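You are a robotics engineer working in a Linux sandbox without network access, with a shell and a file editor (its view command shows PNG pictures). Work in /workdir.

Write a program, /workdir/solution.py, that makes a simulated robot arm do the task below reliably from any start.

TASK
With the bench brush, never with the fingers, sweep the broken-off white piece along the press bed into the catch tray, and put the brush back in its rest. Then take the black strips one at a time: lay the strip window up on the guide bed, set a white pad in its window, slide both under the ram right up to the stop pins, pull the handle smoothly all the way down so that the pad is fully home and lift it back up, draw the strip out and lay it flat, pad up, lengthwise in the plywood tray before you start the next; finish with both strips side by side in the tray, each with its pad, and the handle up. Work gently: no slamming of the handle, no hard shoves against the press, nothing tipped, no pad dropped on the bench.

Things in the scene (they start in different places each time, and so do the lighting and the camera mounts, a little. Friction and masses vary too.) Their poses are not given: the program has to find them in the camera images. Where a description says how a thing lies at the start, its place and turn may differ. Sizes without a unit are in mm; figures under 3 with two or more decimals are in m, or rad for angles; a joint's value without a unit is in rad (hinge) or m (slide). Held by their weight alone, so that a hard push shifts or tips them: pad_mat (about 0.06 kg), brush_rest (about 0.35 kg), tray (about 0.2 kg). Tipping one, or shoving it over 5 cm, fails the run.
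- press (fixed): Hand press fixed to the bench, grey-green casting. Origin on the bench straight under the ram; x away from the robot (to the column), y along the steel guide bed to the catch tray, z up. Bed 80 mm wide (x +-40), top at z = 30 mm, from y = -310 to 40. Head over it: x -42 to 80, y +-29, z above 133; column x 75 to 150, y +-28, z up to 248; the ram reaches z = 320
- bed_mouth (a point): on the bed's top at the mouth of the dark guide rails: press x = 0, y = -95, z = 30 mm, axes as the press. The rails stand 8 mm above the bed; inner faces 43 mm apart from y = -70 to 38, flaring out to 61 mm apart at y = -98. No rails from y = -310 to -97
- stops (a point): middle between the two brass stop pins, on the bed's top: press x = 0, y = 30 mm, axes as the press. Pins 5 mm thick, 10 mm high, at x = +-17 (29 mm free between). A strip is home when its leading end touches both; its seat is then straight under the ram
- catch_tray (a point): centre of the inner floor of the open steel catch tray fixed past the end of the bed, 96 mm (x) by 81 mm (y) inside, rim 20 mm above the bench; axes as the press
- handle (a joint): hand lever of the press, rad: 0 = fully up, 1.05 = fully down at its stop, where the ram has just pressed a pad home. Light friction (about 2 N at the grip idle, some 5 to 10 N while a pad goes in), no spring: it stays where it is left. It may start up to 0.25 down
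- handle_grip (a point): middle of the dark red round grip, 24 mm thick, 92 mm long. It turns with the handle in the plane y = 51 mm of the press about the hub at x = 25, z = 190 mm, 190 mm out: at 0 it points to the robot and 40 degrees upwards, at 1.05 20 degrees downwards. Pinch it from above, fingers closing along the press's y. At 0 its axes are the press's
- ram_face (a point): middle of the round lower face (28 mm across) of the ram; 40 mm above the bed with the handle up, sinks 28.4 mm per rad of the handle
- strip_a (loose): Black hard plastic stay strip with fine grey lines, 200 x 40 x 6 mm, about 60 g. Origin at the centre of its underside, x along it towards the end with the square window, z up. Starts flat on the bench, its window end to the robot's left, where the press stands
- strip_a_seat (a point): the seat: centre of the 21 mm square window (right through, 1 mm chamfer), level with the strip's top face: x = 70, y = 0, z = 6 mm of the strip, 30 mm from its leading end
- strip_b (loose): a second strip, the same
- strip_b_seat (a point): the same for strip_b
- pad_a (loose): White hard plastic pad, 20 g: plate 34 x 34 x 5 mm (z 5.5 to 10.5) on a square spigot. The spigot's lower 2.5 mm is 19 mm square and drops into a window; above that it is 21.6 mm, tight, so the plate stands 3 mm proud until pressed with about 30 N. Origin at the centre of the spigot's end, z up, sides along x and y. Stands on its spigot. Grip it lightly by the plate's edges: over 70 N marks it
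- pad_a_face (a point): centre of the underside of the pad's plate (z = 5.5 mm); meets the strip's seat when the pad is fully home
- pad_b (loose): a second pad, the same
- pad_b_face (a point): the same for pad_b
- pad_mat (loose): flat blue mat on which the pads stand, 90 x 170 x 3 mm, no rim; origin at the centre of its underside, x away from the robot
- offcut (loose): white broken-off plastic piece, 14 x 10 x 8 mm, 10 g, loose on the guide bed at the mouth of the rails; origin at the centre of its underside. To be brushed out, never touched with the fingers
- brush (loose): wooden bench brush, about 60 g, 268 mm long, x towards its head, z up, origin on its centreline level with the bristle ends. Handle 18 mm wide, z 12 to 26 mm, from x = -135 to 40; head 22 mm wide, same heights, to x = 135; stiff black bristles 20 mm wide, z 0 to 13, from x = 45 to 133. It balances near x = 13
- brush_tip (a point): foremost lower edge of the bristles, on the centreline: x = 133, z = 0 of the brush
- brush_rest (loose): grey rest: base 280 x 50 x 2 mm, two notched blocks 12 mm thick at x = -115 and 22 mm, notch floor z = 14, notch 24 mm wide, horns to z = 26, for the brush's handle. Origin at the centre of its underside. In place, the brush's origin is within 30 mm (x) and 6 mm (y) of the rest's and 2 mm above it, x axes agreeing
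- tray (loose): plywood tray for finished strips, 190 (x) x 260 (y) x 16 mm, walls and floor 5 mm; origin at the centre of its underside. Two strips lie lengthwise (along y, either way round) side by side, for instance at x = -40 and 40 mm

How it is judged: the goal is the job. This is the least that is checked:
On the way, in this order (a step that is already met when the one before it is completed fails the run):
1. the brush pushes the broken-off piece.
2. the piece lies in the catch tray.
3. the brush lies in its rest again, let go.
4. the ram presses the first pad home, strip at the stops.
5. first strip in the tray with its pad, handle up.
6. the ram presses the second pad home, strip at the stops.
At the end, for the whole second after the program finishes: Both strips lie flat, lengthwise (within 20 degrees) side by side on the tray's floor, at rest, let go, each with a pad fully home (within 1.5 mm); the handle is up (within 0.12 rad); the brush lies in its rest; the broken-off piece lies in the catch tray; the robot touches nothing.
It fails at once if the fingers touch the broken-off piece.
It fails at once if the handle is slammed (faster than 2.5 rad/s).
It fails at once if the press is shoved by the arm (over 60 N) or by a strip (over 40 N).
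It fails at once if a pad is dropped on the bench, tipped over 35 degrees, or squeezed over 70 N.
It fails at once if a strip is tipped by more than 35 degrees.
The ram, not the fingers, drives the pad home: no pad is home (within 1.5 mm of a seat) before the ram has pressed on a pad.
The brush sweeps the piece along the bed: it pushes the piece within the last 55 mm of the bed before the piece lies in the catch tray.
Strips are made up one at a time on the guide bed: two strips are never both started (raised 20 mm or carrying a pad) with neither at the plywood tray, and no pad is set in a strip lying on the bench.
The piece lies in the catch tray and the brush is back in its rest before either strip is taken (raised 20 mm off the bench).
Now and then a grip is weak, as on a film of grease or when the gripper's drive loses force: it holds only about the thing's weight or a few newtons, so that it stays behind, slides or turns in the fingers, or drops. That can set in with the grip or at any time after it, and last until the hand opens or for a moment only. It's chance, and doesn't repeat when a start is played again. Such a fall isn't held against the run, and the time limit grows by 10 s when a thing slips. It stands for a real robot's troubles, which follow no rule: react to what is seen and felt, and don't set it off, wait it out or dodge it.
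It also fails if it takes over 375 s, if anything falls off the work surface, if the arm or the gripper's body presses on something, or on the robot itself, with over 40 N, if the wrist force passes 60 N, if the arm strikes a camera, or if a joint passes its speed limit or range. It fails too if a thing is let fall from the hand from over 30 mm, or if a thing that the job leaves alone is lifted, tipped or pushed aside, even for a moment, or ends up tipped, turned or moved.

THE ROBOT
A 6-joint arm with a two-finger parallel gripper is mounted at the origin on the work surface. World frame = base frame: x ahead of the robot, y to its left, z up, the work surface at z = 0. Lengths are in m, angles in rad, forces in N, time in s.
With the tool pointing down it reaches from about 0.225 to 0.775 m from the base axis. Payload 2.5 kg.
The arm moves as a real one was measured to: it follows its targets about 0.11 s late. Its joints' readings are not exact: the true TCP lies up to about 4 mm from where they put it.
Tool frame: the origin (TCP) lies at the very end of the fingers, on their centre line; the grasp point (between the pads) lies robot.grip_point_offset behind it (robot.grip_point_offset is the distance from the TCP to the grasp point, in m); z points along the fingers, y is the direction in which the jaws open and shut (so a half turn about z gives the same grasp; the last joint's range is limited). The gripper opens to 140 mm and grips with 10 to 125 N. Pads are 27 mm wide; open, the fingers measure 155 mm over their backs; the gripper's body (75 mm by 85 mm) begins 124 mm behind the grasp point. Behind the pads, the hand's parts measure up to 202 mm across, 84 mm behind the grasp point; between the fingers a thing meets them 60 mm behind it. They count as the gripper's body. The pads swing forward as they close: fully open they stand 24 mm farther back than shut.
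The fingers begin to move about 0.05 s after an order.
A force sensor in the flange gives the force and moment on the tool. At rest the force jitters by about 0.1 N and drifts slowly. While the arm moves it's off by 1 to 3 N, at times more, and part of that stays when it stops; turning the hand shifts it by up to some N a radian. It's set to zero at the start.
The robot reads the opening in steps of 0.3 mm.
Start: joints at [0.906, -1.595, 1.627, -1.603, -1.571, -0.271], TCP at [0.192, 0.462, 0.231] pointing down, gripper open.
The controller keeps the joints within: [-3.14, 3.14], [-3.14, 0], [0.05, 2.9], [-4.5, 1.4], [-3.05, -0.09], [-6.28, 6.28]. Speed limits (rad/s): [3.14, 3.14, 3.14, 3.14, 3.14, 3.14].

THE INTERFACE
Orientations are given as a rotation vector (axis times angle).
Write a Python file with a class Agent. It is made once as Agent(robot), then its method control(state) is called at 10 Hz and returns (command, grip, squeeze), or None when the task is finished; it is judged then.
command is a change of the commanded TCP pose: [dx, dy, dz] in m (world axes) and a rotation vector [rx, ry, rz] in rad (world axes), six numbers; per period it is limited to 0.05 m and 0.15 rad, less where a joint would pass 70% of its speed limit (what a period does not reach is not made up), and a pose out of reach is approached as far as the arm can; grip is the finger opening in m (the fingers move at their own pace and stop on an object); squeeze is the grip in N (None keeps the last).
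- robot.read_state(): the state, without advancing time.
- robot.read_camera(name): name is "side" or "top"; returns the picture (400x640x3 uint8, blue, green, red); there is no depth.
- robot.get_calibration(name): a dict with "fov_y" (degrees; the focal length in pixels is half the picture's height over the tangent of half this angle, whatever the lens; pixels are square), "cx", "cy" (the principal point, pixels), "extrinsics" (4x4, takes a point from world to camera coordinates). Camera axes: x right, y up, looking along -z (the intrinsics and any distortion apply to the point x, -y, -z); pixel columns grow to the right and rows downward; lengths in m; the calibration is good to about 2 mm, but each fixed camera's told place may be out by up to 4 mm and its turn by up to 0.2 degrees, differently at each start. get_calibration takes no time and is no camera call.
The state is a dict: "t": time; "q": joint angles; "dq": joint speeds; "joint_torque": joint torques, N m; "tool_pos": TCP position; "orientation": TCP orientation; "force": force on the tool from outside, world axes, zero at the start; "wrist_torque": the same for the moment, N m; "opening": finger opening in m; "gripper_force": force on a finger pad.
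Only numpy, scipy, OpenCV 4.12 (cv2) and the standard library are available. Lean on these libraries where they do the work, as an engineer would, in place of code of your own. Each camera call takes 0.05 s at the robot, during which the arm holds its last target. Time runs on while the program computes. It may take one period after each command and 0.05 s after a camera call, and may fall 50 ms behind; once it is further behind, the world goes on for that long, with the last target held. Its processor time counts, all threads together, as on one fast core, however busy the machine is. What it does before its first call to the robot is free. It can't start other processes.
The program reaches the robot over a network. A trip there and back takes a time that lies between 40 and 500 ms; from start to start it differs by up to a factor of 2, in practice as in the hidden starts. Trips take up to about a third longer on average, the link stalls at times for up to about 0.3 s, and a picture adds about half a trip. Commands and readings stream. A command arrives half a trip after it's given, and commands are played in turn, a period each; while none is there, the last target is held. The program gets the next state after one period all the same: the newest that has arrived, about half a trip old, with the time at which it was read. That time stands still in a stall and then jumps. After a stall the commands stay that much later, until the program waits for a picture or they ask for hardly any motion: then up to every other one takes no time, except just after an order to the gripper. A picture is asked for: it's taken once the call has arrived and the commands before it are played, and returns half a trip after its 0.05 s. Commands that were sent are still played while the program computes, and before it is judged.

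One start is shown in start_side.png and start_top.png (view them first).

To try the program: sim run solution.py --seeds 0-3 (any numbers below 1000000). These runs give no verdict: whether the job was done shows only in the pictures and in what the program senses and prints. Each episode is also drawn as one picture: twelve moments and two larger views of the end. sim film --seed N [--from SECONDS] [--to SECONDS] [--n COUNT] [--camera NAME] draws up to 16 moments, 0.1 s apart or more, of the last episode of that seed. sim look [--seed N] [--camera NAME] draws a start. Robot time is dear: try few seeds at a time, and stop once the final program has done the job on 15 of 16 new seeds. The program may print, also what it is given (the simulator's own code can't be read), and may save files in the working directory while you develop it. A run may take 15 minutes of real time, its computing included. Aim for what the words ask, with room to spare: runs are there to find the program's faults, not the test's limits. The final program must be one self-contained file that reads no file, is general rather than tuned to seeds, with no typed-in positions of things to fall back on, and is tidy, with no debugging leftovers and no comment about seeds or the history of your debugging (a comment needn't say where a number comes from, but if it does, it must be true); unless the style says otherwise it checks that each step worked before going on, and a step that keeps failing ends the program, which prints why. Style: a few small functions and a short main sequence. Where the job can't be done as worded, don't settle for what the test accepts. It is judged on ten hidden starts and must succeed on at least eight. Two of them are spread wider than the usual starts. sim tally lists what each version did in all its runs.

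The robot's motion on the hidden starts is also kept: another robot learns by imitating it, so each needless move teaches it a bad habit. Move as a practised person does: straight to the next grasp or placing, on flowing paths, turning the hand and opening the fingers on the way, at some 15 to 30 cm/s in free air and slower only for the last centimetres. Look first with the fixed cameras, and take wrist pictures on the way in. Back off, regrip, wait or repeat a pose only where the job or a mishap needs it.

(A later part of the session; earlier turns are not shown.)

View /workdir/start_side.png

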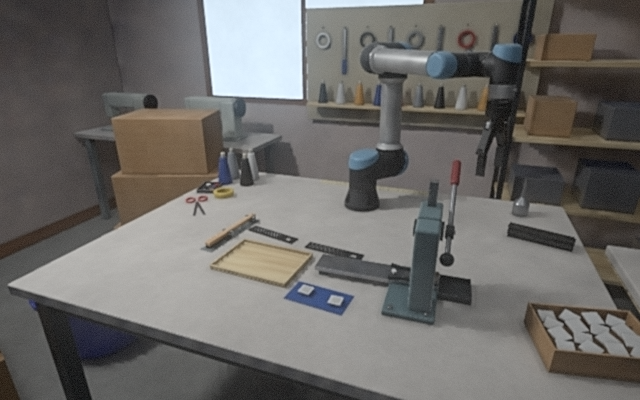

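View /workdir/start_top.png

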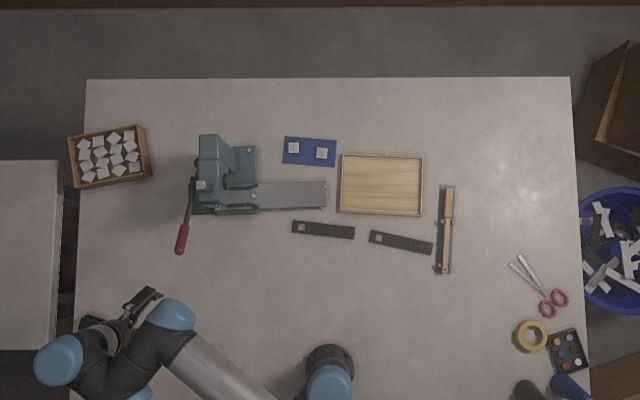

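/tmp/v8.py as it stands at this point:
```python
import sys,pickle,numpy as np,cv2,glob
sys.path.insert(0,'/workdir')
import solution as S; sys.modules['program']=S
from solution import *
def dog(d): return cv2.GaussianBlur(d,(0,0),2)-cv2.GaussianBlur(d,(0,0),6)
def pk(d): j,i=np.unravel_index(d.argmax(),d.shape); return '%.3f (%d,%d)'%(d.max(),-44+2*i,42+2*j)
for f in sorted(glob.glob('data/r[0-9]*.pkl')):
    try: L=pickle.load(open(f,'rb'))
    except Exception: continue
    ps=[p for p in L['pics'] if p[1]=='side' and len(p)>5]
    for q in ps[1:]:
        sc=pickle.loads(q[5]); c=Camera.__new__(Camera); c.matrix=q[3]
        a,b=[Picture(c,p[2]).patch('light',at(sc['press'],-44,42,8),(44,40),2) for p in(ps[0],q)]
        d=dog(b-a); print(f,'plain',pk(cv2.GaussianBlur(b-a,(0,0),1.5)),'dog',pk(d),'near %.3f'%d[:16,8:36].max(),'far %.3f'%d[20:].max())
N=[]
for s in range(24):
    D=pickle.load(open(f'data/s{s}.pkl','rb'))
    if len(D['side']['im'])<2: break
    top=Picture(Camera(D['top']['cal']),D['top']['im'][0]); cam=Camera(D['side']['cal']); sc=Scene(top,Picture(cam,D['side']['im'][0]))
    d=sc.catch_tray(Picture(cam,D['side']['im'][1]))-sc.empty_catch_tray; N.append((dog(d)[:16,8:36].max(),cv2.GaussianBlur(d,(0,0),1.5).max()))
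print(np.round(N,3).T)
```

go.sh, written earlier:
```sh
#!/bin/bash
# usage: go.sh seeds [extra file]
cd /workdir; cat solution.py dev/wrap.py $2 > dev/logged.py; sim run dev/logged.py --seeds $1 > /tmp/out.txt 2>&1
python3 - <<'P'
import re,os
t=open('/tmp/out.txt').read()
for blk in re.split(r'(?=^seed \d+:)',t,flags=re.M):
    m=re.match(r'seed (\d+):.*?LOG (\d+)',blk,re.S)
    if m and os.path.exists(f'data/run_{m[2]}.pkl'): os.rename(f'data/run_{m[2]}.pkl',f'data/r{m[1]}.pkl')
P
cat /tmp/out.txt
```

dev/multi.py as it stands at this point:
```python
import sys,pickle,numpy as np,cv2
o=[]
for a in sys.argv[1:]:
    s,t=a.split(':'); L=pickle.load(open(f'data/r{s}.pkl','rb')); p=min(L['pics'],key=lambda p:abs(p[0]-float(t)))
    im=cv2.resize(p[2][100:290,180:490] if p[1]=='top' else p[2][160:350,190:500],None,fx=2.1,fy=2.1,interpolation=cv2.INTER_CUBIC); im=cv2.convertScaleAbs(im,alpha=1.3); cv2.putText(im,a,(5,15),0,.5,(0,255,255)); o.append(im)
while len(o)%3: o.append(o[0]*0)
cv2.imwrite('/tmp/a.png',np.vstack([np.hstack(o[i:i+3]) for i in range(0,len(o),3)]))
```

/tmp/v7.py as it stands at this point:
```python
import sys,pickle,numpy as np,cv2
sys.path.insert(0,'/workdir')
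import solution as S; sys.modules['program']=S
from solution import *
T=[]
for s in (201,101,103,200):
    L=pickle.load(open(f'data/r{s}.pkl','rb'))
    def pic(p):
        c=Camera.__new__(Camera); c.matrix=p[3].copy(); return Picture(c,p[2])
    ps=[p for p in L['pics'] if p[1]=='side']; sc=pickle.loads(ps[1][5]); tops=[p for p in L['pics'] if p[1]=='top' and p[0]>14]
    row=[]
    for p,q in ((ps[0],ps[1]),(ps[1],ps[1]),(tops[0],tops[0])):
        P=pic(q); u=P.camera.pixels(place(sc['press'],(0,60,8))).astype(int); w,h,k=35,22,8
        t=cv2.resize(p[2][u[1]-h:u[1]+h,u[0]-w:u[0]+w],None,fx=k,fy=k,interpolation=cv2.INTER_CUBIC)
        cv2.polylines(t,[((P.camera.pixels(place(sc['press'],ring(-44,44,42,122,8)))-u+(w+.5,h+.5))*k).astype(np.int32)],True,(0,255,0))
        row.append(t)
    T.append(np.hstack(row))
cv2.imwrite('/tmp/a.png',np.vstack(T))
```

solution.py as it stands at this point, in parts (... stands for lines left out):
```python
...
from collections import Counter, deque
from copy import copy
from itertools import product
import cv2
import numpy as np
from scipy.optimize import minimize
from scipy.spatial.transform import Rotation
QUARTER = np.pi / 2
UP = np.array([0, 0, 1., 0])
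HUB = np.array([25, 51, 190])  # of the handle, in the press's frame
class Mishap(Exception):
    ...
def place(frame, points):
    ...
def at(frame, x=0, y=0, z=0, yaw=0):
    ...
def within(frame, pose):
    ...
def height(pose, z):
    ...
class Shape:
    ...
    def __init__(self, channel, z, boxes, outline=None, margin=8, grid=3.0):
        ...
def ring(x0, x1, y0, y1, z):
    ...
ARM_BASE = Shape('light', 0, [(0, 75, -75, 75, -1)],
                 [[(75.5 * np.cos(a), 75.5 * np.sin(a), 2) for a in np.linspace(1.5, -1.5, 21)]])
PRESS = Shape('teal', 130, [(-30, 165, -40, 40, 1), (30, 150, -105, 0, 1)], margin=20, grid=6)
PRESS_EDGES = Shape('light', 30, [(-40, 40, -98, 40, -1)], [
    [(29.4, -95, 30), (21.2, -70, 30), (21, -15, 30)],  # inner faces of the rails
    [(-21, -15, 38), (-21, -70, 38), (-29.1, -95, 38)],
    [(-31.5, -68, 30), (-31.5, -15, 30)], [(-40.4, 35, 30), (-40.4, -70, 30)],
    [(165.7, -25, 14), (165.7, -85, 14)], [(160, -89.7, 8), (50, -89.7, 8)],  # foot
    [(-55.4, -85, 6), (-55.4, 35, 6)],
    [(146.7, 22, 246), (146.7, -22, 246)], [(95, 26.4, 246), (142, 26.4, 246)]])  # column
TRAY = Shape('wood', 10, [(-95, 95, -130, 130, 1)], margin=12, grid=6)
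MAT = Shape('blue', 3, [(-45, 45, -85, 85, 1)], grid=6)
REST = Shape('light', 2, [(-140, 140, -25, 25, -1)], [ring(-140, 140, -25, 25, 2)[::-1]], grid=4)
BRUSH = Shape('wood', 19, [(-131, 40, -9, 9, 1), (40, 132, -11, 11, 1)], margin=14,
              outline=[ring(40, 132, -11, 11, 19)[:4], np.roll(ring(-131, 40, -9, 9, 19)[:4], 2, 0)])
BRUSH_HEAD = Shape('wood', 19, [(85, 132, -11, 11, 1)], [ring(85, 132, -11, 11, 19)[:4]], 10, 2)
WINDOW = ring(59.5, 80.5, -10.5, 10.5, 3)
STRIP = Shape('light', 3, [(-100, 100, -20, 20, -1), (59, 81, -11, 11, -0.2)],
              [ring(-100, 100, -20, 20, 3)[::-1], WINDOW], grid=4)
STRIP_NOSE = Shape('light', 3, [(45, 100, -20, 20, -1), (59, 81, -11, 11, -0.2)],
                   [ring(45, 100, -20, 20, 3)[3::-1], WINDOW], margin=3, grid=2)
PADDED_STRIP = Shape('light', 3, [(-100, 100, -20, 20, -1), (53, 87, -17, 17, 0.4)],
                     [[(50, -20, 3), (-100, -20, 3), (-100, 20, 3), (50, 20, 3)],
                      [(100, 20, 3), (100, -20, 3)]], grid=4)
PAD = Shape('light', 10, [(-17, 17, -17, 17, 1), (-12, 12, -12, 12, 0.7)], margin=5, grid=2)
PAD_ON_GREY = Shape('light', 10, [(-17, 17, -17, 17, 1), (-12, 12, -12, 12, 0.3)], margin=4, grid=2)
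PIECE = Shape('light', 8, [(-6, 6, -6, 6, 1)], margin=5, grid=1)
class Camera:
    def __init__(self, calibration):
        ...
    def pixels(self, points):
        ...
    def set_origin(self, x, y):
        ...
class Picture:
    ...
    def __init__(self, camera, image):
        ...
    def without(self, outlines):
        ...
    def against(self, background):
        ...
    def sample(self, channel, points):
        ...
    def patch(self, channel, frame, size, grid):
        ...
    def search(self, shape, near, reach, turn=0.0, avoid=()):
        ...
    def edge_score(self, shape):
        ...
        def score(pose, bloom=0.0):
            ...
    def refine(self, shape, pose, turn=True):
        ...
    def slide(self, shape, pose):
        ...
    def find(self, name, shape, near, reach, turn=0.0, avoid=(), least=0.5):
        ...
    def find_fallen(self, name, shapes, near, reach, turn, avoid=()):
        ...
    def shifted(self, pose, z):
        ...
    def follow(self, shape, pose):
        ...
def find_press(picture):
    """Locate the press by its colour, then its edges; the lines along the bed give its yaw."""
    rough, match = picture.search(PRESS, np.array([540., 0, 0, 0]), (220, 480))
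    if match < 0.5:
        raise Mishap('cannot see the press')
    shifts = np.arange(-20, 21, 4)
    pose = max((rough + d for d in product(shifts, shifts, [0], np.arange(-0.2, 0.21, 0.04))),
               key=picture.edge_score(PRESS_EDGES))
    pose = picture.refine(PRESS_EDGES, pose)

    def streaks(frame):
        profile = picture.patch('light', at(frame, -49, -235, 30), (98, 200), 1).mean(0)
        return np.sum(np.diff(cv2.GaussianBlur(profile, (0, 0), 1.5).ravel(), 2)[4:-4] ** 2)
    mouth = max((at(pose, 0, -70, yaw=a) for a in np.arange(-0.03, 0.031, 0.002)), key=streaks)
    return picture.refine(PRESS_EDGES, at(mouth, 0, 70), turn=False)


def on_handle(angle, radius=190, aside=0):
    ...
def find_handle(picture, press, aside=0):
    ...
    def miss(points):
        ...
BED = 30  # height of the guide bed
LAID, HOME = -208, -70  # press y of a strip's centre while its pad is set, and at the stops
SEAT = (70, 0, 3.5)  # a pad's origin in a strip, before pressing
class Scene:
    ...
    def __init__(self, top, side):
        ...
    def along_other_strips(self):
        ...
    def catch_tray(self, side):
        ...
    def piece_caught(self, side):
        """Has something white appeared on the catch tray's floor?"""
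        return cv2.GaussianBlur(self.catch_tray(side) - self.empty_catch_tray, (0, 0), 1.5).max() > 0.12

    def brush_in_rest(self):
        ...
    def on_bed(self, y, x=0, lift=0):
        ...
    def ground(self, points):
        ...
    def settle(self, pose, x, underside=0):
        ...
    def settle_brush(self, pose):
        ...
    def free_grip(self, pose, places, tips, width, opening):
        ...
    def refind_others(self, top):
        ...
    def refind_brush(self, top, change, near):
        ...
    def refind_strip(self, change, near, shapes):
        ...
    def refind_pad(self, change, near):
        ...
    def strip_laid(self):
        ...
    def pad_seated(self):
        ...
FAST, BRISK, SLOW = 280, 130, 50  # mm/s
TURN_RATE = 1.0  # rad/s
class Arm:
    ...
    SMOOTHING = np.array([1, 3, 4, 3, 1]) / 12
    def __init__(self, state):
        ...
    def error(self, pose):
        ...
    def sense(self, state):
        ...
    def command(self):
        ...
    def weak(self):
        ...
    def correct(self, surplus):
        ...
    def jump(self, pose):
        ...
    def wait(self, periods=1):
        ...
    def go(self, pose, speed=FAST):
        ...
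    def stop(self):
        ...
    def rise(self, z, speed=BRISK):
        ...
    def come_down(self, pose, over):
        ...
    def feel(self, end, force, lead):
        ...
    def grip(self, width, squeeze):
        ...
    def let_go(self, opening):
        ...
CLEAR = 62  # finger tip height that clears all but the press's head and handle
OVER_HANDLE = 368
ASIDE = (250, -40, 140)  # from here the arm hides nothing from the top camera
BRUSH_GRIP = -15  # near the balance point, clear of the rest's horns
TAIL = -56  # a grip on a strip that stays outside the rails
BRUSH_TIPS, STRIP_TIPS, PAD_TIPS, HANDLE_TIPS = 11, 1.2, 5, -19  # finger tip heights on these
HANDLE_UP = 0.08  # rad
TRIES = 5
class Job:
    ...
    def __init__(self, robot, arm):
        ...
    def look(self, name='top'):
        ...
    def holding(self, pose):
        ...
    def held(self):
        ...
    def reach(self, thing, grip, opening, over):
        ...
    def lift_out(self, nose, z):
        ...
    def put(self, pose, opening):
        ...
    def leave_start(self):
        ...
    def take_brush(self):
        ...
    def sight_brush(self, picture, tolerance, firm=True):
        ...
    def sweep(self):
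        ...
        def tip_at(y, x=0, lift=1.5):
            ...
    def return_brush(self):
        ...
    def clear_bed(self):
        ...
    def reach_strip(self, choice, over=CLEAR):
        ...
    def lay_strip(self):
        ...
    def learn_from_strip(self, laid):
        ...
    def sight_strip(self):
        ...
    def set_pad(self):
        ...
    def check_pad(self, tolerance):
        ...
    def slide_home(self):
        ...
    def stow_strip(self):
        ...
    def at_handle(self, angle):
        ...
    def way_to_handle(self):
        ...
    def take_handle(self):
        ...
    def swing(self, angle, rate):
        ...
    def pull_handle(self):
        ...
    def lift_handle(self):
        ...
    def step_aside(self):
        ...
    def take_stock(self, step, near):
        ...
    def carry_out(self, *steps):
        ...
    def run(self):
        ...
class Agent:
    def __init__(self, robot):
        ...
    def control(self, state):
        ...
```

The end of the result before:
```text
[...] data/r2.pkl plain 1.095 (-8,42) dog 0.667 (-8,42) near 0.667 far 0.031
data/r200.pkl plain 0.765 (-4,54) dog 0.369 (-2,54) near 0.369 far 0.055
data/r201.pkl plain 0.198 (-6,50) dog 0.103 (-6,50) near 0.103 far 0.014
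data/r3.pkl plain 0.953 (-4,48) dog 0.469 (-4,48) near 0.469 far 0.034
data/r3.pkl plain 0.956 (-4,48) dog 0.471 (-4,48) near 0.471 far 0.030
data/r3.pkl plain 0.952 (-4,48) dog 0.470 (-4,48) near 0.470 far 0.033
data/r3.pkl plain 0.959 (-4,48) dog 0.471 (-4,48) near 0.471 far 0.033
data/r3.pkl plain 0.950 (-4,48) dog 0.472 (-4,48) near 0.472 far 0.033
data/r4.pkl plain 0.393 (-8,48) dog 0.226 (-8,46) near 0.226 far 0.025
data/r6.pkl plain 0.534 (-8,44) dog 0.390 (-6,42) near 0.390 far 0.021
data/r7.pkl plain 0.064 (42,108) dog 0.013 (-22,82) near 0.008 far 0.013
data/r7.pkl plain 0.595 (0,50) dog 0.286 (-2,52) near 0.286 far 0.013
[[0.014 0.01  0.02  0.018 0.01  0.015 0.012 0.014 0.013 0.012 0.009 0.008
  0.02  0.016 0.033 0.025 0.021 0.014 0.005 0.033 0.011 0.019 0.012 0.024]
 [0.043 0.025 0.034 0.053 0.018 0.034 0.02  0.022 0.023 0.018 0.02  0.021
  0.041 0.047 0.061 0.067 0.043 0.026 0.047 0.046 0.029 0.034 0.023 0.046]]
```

```bash
cd /workdir && python3 - <<'E'
s=open('solution.py').read()
def R(a,b):
    global s
    assert s.count(a)==1,a
    s=s.replace(a,b)
R('''        """Has something white appeared on the catch tray's floor?"""
        return cv2.GaussianBlur(self.catch_tray(side) - self.empty_catch_tray, (0, 0), 1.5).max() > 0.12
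''','''        """Has a bright spot appeared on the catch tray's floor, below the end of the bed?"""
        change = self.catch_tray(side) - self.empty_catch_tray
        spots = cv2.GaussianBlur(change, (0, 0), 2) - cv2.GaussianBlur(change, (0, 0), 6)
        return spots[:25, 6:-6].max() > 0.05
''')
open('solution.py','w').write(s)
E
sim run solution.py --seeds 300-303
```

```text
seed 300: ran (97.94 s, 0.75 s of it while the program computed)
  peaks (forces smoothed over 0.04 s; joint_speed as a share of its limit): {'wrist_N': 26.41, 'joint_speed': 0.36}
  printed:
    slide_home: the strip is not at the stops
    slide_home: the strip is not at the stops
seed 301: ran (90.34 s, 0.79 s of it while the program computed)
  peaks (forces smoothed over 0.04 s; joint_speed as a share of its limit): {'wrist_N': 27.38, 'joint_speed': 0.36}
  printed:
    set_pad: it slipped out of the fingers
seed 302: ran (98.22 s, 0.67 s of it while the program computed)
  peaks (forces smoothed over 0.04 s; joint_speed as a share of its limit): {'wrist_N': 28.02, 'joint_speed': 0.37}
  printed:
    stow_strip: it slipped out of the fingers
    stow_strip: it slipped out of the fingers
seed 303: ran (84.44 s, 0.69 s of it while the program computed)
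  peaks (forces smoothed over 0.04 s; joint_speed as a share of its limit): {'wrist_N': 26.24, 'joint_speed': 0.36}
seed 300 drawn, picture: /workdir/pics/film_83_300.png
seed 301 drawn, picture: /workdir/pics/film_83_301.png
seed 302 drawn, picture: /workdir/pics/film_83_302.png
seed 303 drawn, picture: /workdir/pics/film_83_303.png
4 run
```

```bash
cd /workdir && cat > dev/ends.py <<'E'
import sys,glob,cv2,numpy as np
T=[]
for s in sys.argv[1:]:
    f=max(glob.glob(f'pics/film_*_{s}.png'),key=lambda f:int(f.split('_')[1])); im=cv2.imread(f)[675:]
    t=np.hstack([im[90:290,100:500],im[215:415,730:1130]]); t=cv2.resize(t,None,fx=2,fy=2,interpolation=cv2.INTER_CUBIC); cv2.putText(t,s,(5,25),0,.9,(0,255,255),2); T.append(t)
cv2.imwrite('/tmp/a.png',np.vstack(T))
E
python3 dev/ends.py 300 301 302 303; sim film --seed 300 --from 29 --to 89 --n 16 --camera side
```

View /tmp/a.png

```text
picture: /workdir/pics/part_8_300.png
```

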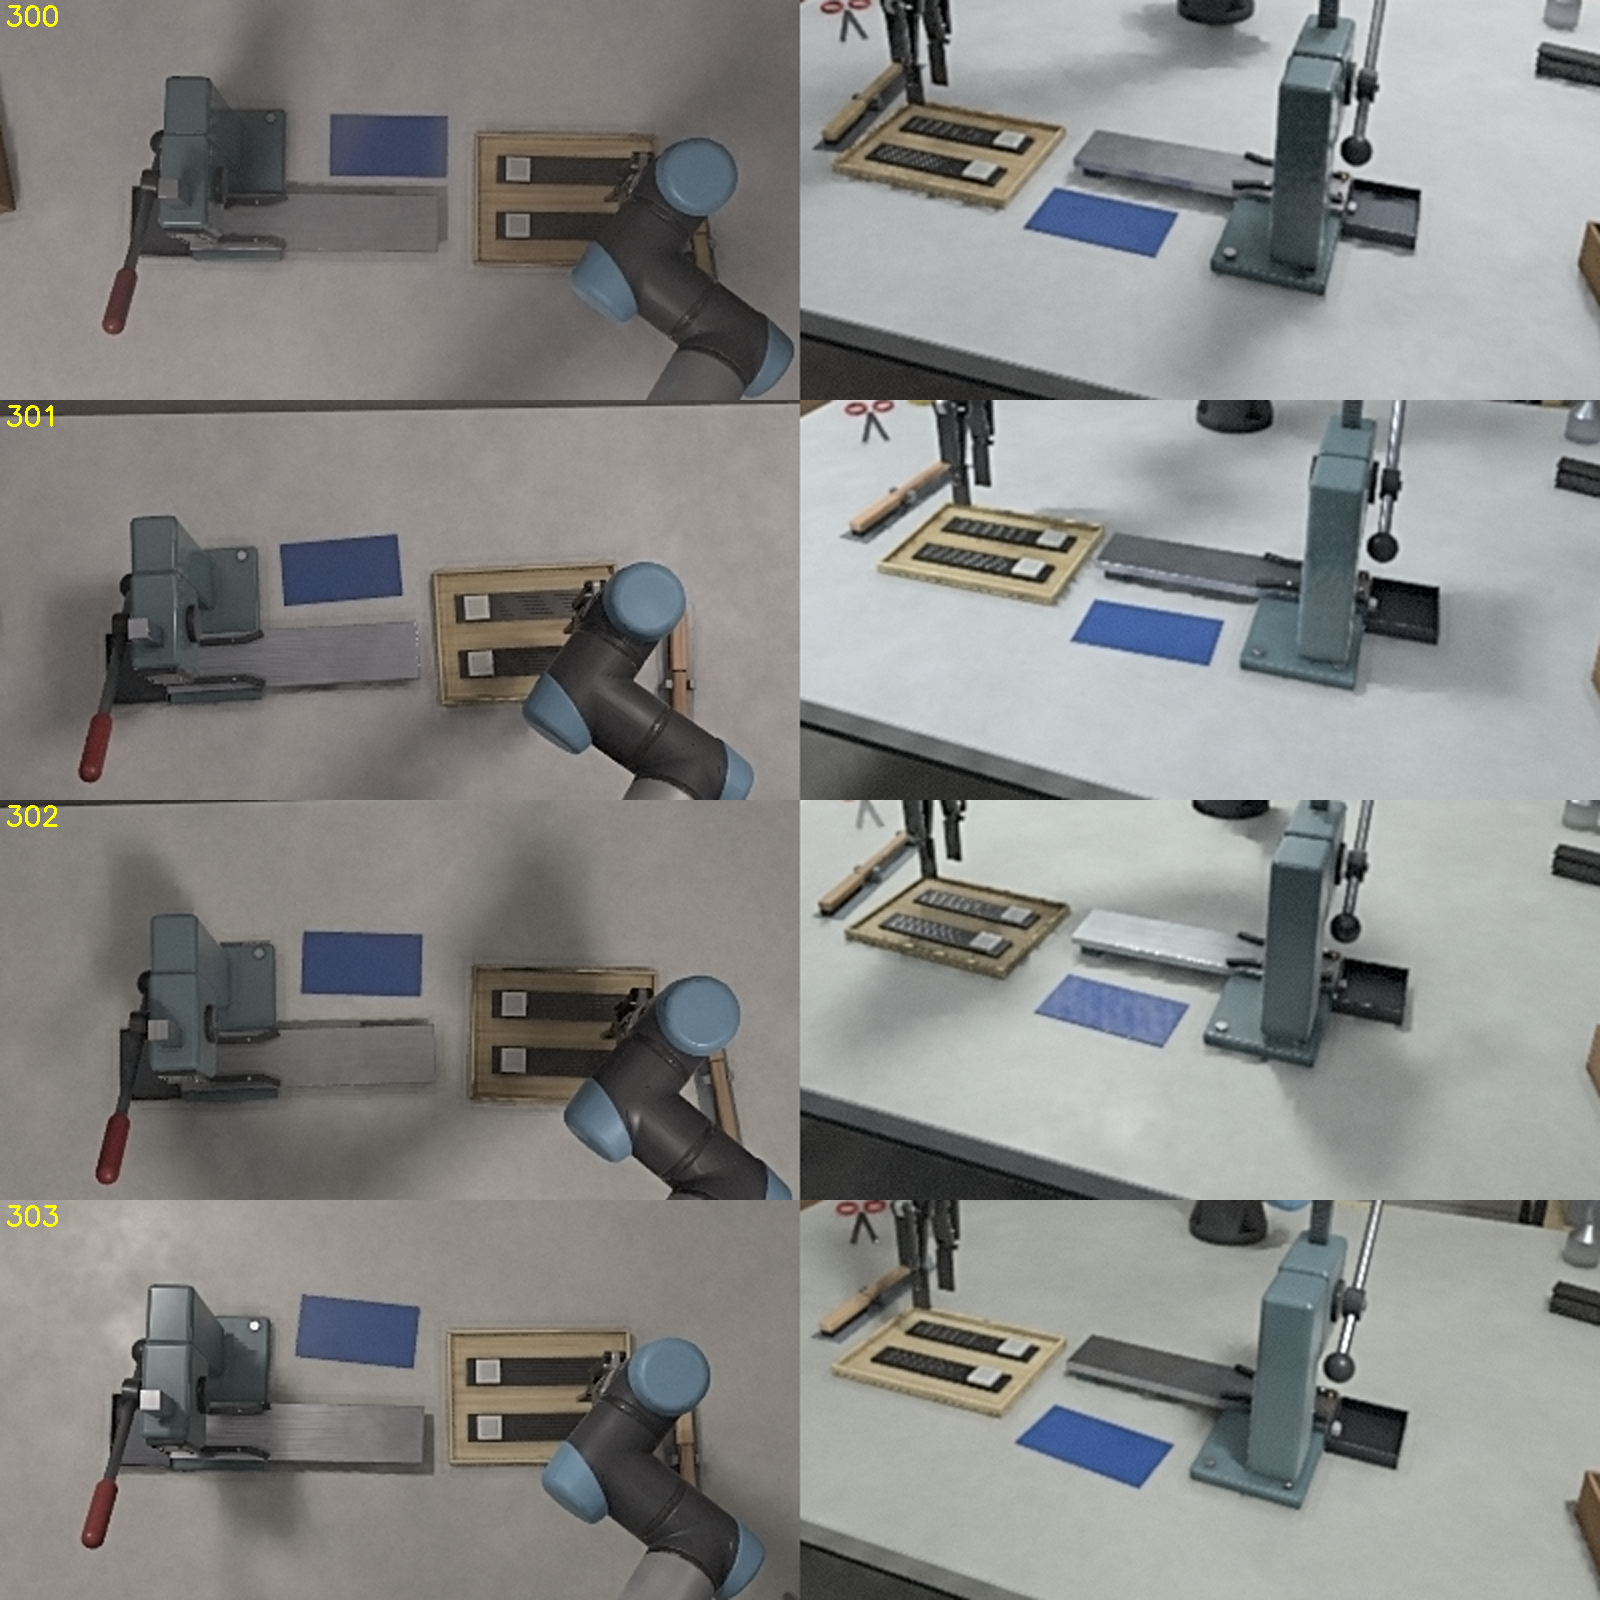

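```bash
cd /workdir && dev/go.sh 300 /tmp/x.py
```

View /workdir/pics/part_8_300.png

```text
seed 300: ran (42.19 s, 0.82 s of it while the program computed)
  peaks (forces smoothed over 0.04 s; joint_speed as a share of its limit): {'wrist_N': 17.31, 'joint_speed': 0.29}
  printed:
    LOG 1799218768394660083
    0.0   handle 0.000 3.8
    6.8   fit BRUSH_HEAD 0.77 [-3.96  1.8   0.    0.  ]
    9.0   fit BRUSH_HEAD 0.77 [-4.21 -0.73  0.    0.  ]
    9.0   trim [-0.37  0.01  0.    0.  ] at [575.38 -56.83  57.     1.55]
    13.5   piece 0.77 -2 50
    13.5   fit BRUSH_HEAD 0.72 [-6.81 -2.43  0.    0.  ]
    [ 440.62 -236.16    0.      1.35] [690.79 -11.46   3.     0.38] [578.45 266.17   0.    -0.02]
    20.2   WEAK 5.868213772773743 _run/lay_strip/lift_out/rise/go
    lay_strip: it slipped out of the fingers
    22.5   fit TRAY 0.96 [-0.28  0.05  0.   -0.01]
    22.5   fit STRIP 0.98 [-0.04  0.05  0.    0.  ]
    22.5   fit PAD 0.97 [-0.08  0.02  0.    0.  ]
    22.5   handle 0.005 4.6
    22.5   fit STRIP 0.93 [ 2.57  0.74  0.   -0.01]
    22.5   fit STRIP 0.93 [  0.29  -0.22 -15.    -0.01]
    30.0   fit STRIP_NOSE 0.79 [-0.05  0.27  0.    0.  ]
    30.0   trim [-0.1  0.   0.   0. ] at [690.52 -11.46   8.     1.95]
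    31.9   WEAK 1.218370869755745 _run/set_pad/_feel/feel
    32.3   feel True left [ 0.  0. -5.] F [-4.43 -0.14 11.36] dt 0.6
    set_pad: the pad did not drop into the window
    34.6   fit TRAY 0.96 [ 0.34 -0.34  0.    0.  ]
    34.6   fit STRIP 0.98 [ 0.  0.  0. -0.]
    34.6   fit PAD 0.97 [ 0.02  0.07  0.   -0.  ]
    34.6   handle 0.005 4.6
    34.6   low STRIP 0.54
    34.6   fit PADDED_STRIP 0.87 [ 1.48 -2.21  0.    0.  ]
    34.6   fit PADDED_STRIP 0.87 [ 1.  -0.3 15.  -0. ]
    34.6   fit PAD 0.97 [ 1.96 -0.55  0.    0.01]
    34.6   fit PAD 0.97 [ 0.64  1.48 15.5   0.01]
    40.2   feel True left [0.1  5.69 0.  ] F [ -0.7  -10.14   2.49] dt 1.3
    40.7 END trim [-0.1  0.   0.   0. ] 
seed 300 drawn, picture: /workdir/pics/film_84_300.png
1 run
```

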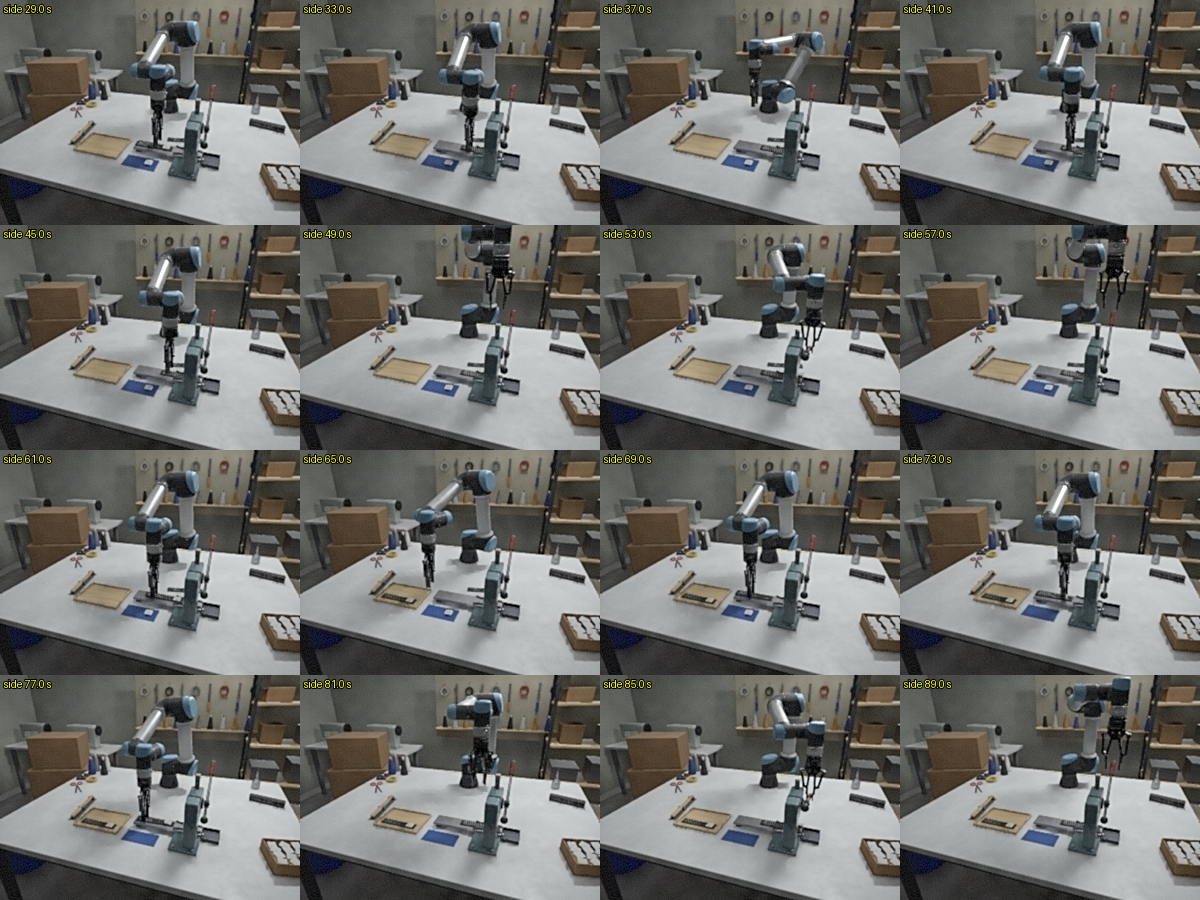

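```bash
cd /workdir && sim run solution.py --seeds 304-307 | grep -v drawn; python3 dev/ends.py 304 305 306 307
```

View /tmp/a.png

```text
seed 304: ran (84.92 s, 0.64 s of it while the program computed)
  peaks (forces smoothed over 0.04 s; joint_speed as a share of its limit): {'wrist_N': 28.1, 'joint_speed': 0.36}
seed 305: ran (86.8 s, 0.66 s of it while the program computed)
  peaks (forces smoothed over 0.04 s; joint_speed as a share of its limit): {'wrist_N': 27.98, 'joint_speed': 0.37}
seed 306: ran (87.53 s, 1.22 s of it while the program computed)
  peaks (forces smoothed over 0.04 s; joint_speed as a share of its limit): {'wrist_N': 3.72, 'joint_speed': 0.26}
  printed:
    clear_bed: the piece is not in the catch tray
    clear_bed: the piece is not in the catch tray
    clear_bed: the piece is not in the catch tray
    clear_bed: the piece is not in the catch tray
    clear_bed: the piece is not in the catch tray
    Giving up: the piece is not in the catch tray
seed 307: ran (88.68 s, 0.64 s of it while the program computed)
  peaks (forces smoothed over 0.04 s; joint_speed as a share of its limit): {'wrist_N': 29.03, 'joint_speed': 0.36}
4 run
```

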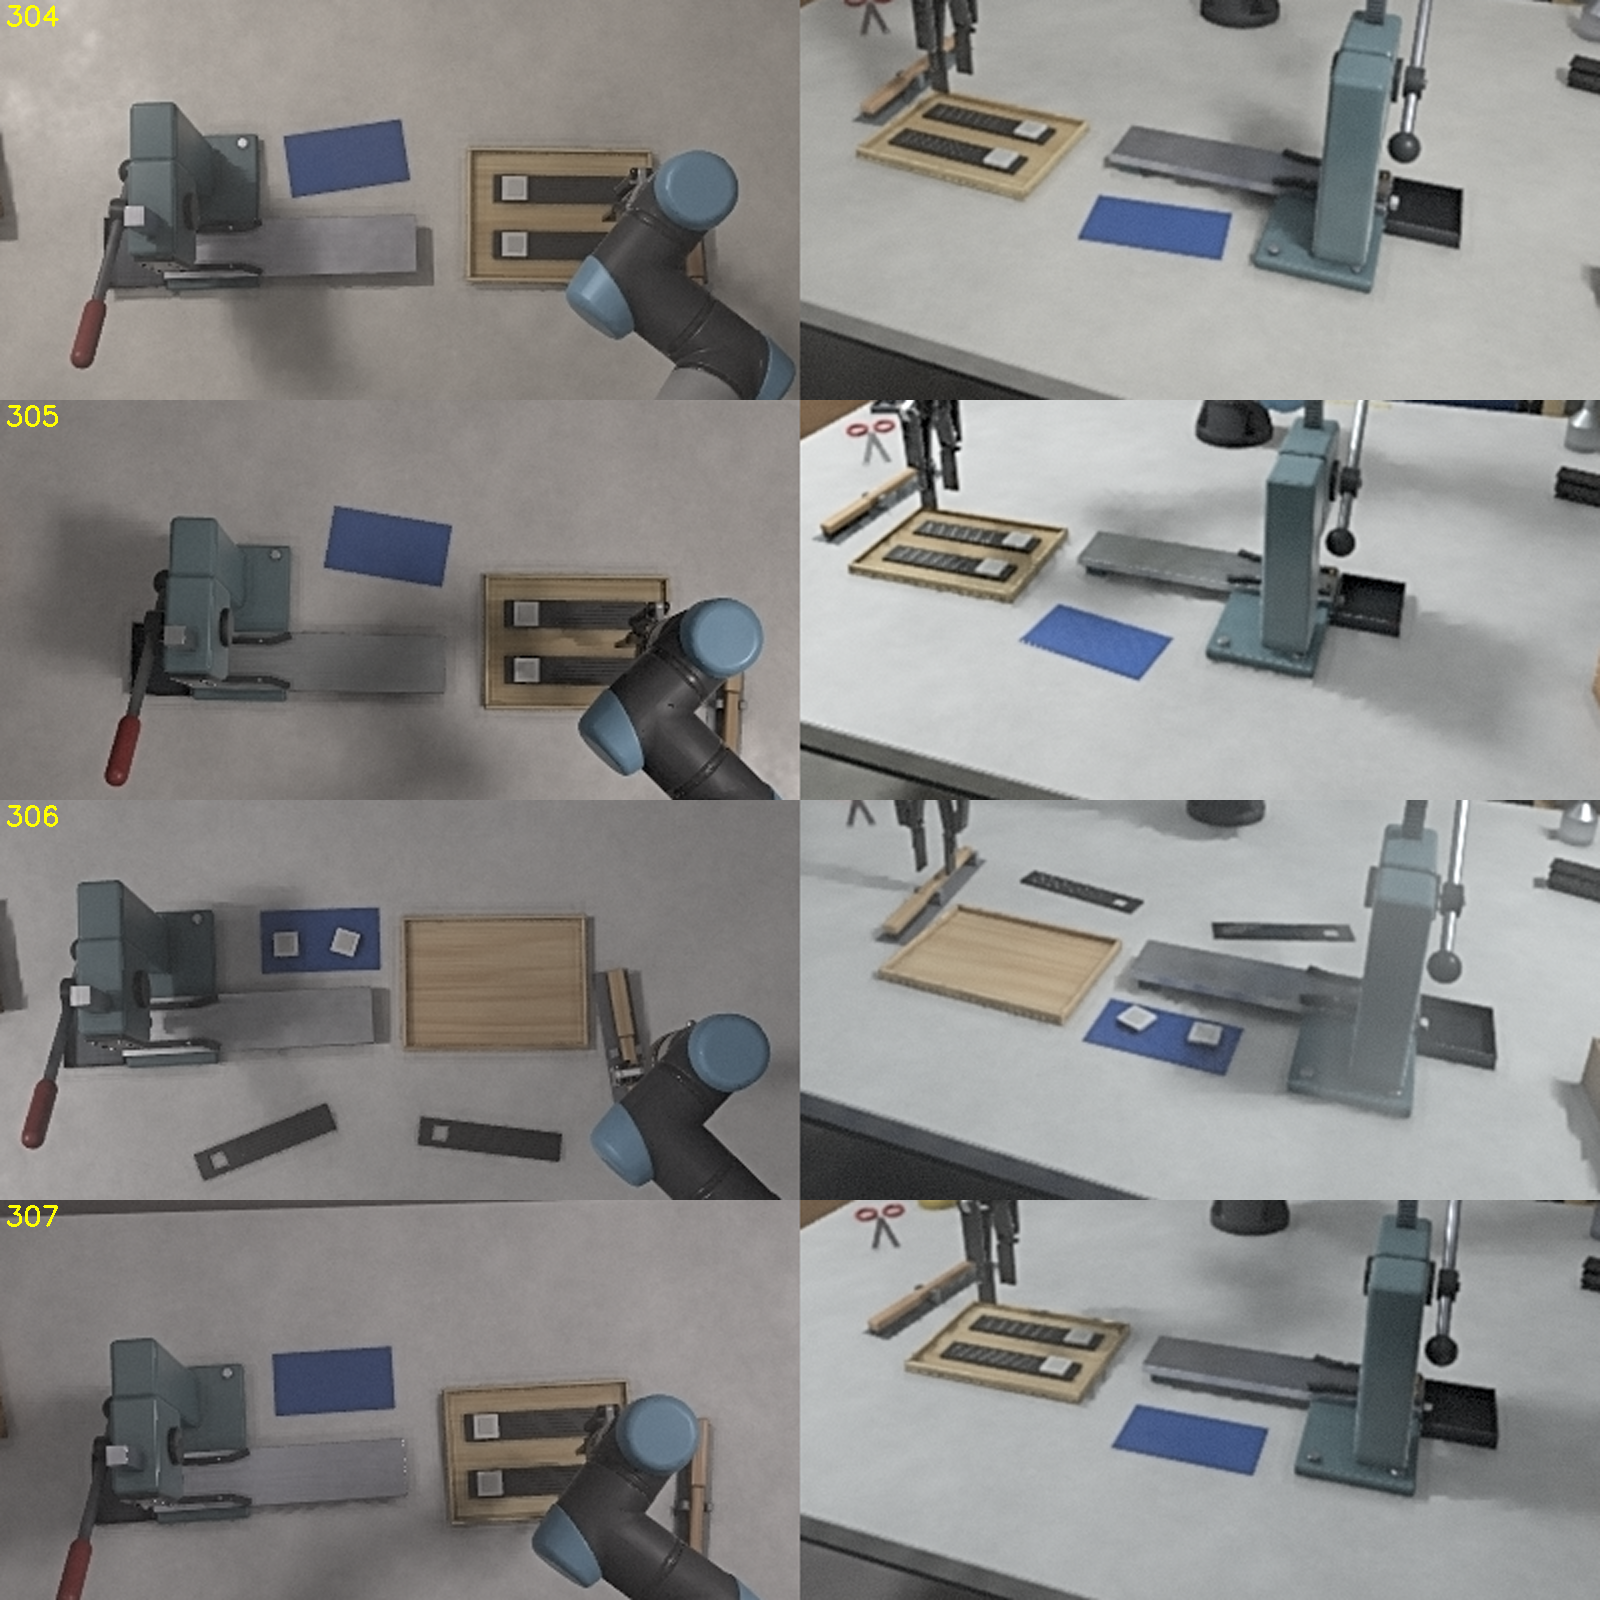

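```bash
cd /workdir && cat > /tmp/x.py <<'E'
def _run(s):
    yield from s.leave_start(); yield from s.take_brush(); yield from s.sweep()
Job.run=_run
E
dev/go.sh 306 /tmp/x.py; sed -i 's/(201,101,103,200)/(306,)/; s/p\[0\]>14/p[0]>5/' /tmp/v7.py; python3 /tmp/v7.py; python3 /tmp/v8.py | grep -e 306 -e 300; python3 - <<'E'
import pickle,cv2,numpy as np,sys
sys.path.insert(0,'/workdir'); import solution as S; sys.modules['program']=S
L=pickle.load(open('/workdir/data/r306.pkl','rb')); ps=[p for p in L['pics'] if p[1]=='side']
a=cv2.imread('/tmp/a.png'); b=np.hstack([p[2] for p in ps]); cv2.imwrite('/tmp/a.png',np.vstack([a[:,:1280],b]))
print(np.linalg.solve(ps[0][3][:,:3],-ps[0][3][:,3]),np.linalg.solve(ps[1][3][:,:3],-ps[1][3][:,3]),pickle.loads(ps[1][5])['press'])
E
```

View /tmp/a.png

```text
seed 306: ran (15.2 s, 0.64 s of it while the program computed)
  peaks (forces smoothed over 0.04 s; joint_speed as a share of its limit): {'wrist_N': 3.41, 'joint_speed': 0.26}
  printed:
    LOG 1799218899633121130
    0.0   handle 0.085 -8.0
    6.5   fit BRUSH_HEAD 0.78 [-2.19  3.38  0.    0.  ]
    9.0   fit BRUSH_HEAD 0.78 [-0.29  1.92  0.    0.  ]
    9.0   trim [0.96 0.03 0.   0.  ] at [585.43  22.25  57.     1.6 ]
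    13.5   piece 0.09 -24 120
    13.5   fit BRUSH_HEAD 0.71 [-2.64 -0.63  0.    0.  ]
    13.5 END trim [0.96 0.03 0.   0.  ] 
seed 306 drawn, picture: /workdir/pics/film_89_306.png
1 run
data/r300.pkl plain 0.771 (-2,50) dog 0.332 (0,50) near 0.332 far 0.070
data/r306.pkl plain 0.091 (-24,120) dog 0.022 (-24,120) near 0.017 far 0.022
[1493.0515719   359.08583111  626.21138726] [1494.43533773  362.83885551  626.21138726] [5.72148840e+02 3.61851040e+02 0.00000000e+00 3.01483955e-02]
```

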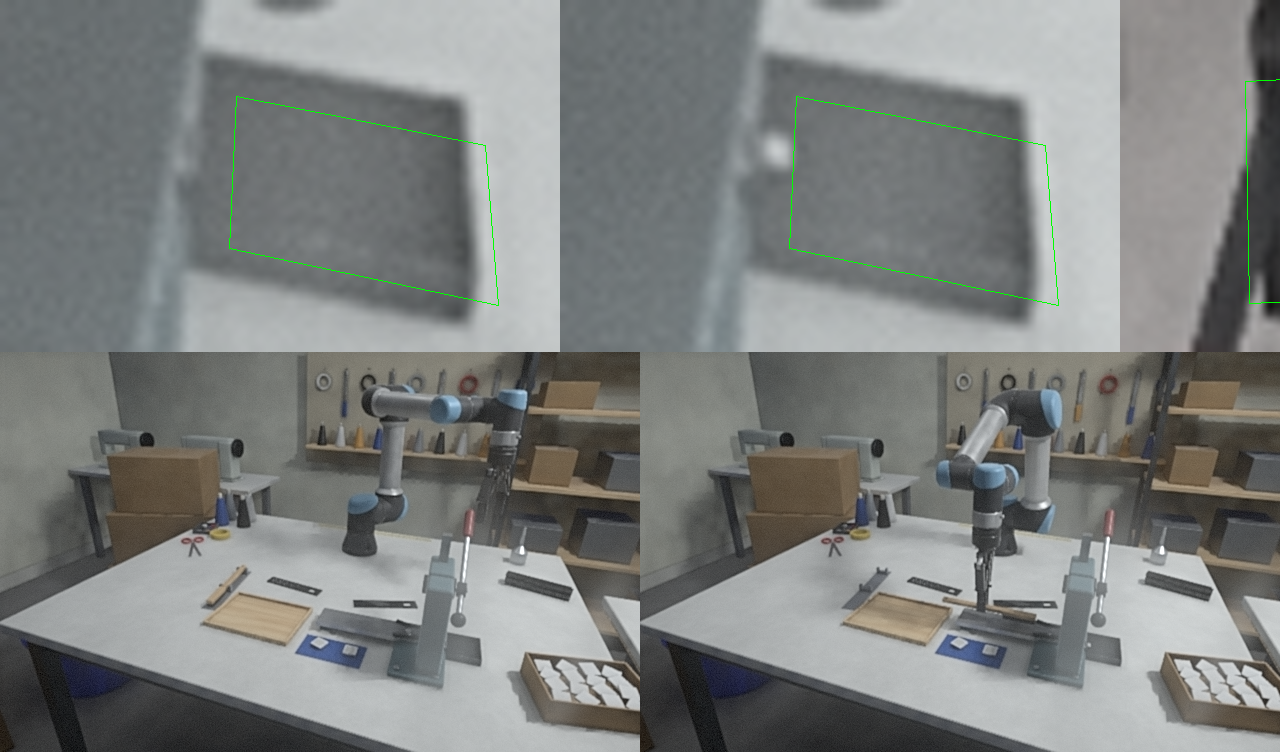

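```bash
cd /workdir && cat > /tmp/v9.py <<'E'
import sys,pickle,numpy as np,cv2
sys.path.insert(0,'/workdir')
import solution as S; sys.modules['program']=S
from solution import *
np.set_printoptions(suppress=True,precision=3,linewidth=200)
L=pickle.load(open('data/r306.pkl','rb'))
def pic(p):
    c=Camera.__new__(Camera); c.matrix=p[3].copy(); return Picture(c,p[2])
top,side=pic(L['pics'][0]),pic(L['pics'][1]); sc=Scene(top,side)
print(top.search(PRESS, np.array([540., 0, 0, 0]), (220, 480)),sc.press)
f=top.edge_score(PRESS_EDGES)
for dy in range(-20,9,2):
    q=top.refine(PRESS_EDGES,sc.press+(0,dy,0,0)); print(dy,'%.0f'%f(sc.press+(0,dy,0,0)),q-sc.press,'%.0f'%f(q))
u=top.camera.pixels(place(sc.press,(0,-100,50))).astype(int); w,h,k=100,75,8
t=cv2.resize(top.image[u[1]-h:u[1]+h,u[0]-w:u[0]+w],None,fx=k,fy=k,interpolation=cv2.INTER_CUBIC); t=cv2.convertScaleAbs(t,alpha=1.6)
for q in top.camera.pixels(np.vstack([place(sc.press,PRESS_EDGES.points).reshape(-1,3),place(sc.press,[(x,-310,30) for x in range(-40,41,8)])])).reshape(-1,2): cv2.circle(t,tuple(((q-u+(w+.5,h+.5))*k).astype(int)),2,(0,255,0),-1)
cv2.imwrite('/tmp/a.png',t)
E
python3 /tmp/v9.py
```

View /tmp/a.png

```text
(array([576., 378.,   0.,   0.]), np.float32(0.7079082)) [572.149 361.851   0.      0.03 ]
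-20 815 [  0.376 -13.437   0.     -0.003] 948
-18 863 [  0.433 -13.631   0.     -0.   ] 948
-16 917 [  0.46  -13.338   0.     -0.003] 948
-14 945 [  0.452 -13.151   0.     -0.003] 948
-12 933 [  0.502 -13.315   0.     -0.003] 948
-10 884 [  0.506 -13.109   0.     -0.003] 948
-8 833 [  0.471 -13.238   0.     -0.004] 948
-6 805 [  0.484 -13.297   0.     -0.003] 948
-4 797 [-0.191 -0.82   0.     0.006] 804
-2 800 [-0.214 -0.679  0.     0.007] 804
0 803 [-0.216 -0.933  0.     0.008] 804
2 800 [-0.18  -0.883  0.     0.007] 804
4 794 [-0.234 -0.927  0.     0.008] 804
6 783 [-0.227 -0.921  0.     0.008] 804
8 774 [-0.264 -1.431  0.     0.01 ] 804
```

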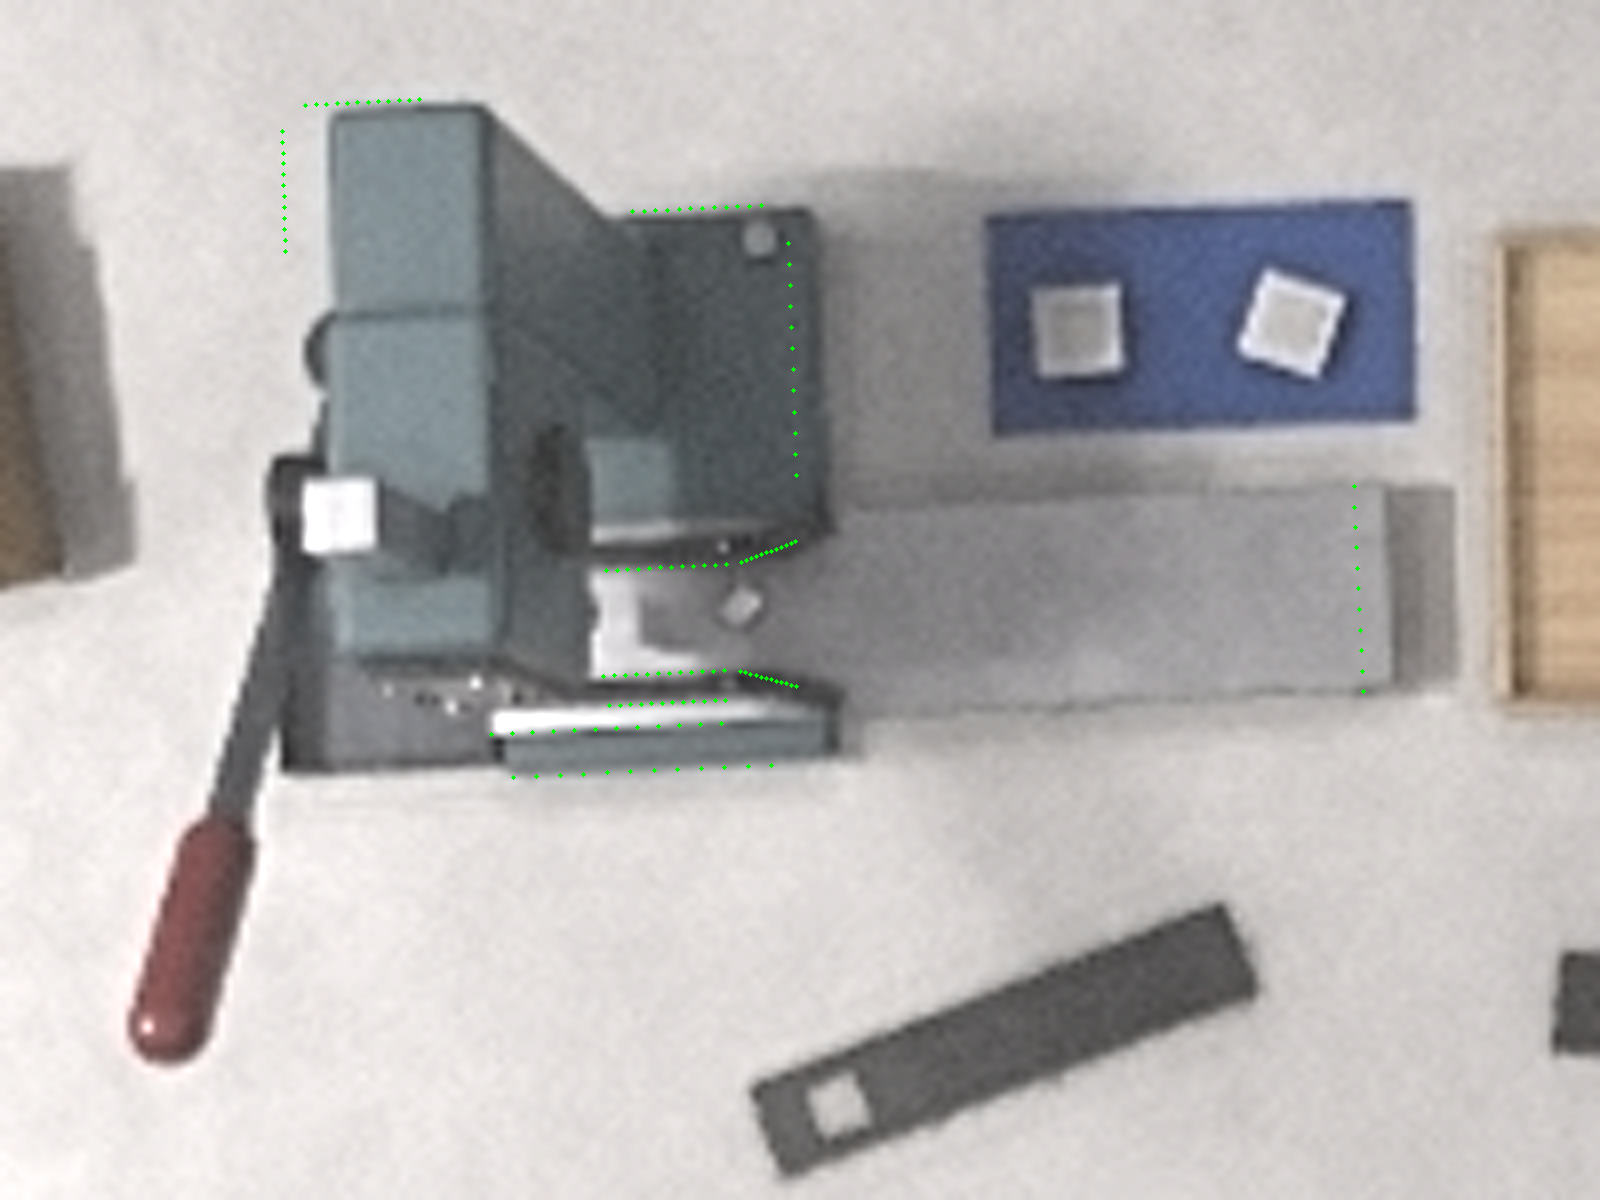

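```bash
cd /workdir && cat dev/cap.py; python3 - <<'E'
s=open('solution.py').read()
def R(a,b):
    global s
    assert s.count(a)==1,a
    s=s.replace(a,b)
R("""    shifts = np.arange(-20, 21, 4)
    pose = max((rough + d for d in product(shifts, shifts, [0], np.arange(-0.2, 0.21, 0.04))),
               key=picture.edge_score(PRESS_EDGES))
""","""    shifts = product(range(-28, 29, 4), range(-60, 61, 5), [0], np.arange(-0.2, 0.21, 0.04))
    pose = max((rough + shift for shift in shifts), key=picture.edge_score(PRESS_EDGES))
""")
open('solution.py','w').write(s)
E
python3 /tmp/v9.py | head -1; ls data/cap* 2>/dev/null | head -3
```

```text
import numpy as np, pickle, time, os
class Agent:
    def __init__(s, robot):
        s.r=robot
    def control(s, st):
        r=s.r
        d={n:dict(cal=r.get_calibration(n), im=[r.read_camera(n) for _ in range(2)]) for n in ('top','side')}
        d['st']=st
        fn='data/cap_%d.pkl'%time.time_ns()
        pickle.dump(d,open(fn,'wb')); print(fn, os.getcwd())
        return None
(array([576., 378.,   0.,   0.]), np.float32(0.7079082)) [572.561 348.281   0.      0.03 ]
```

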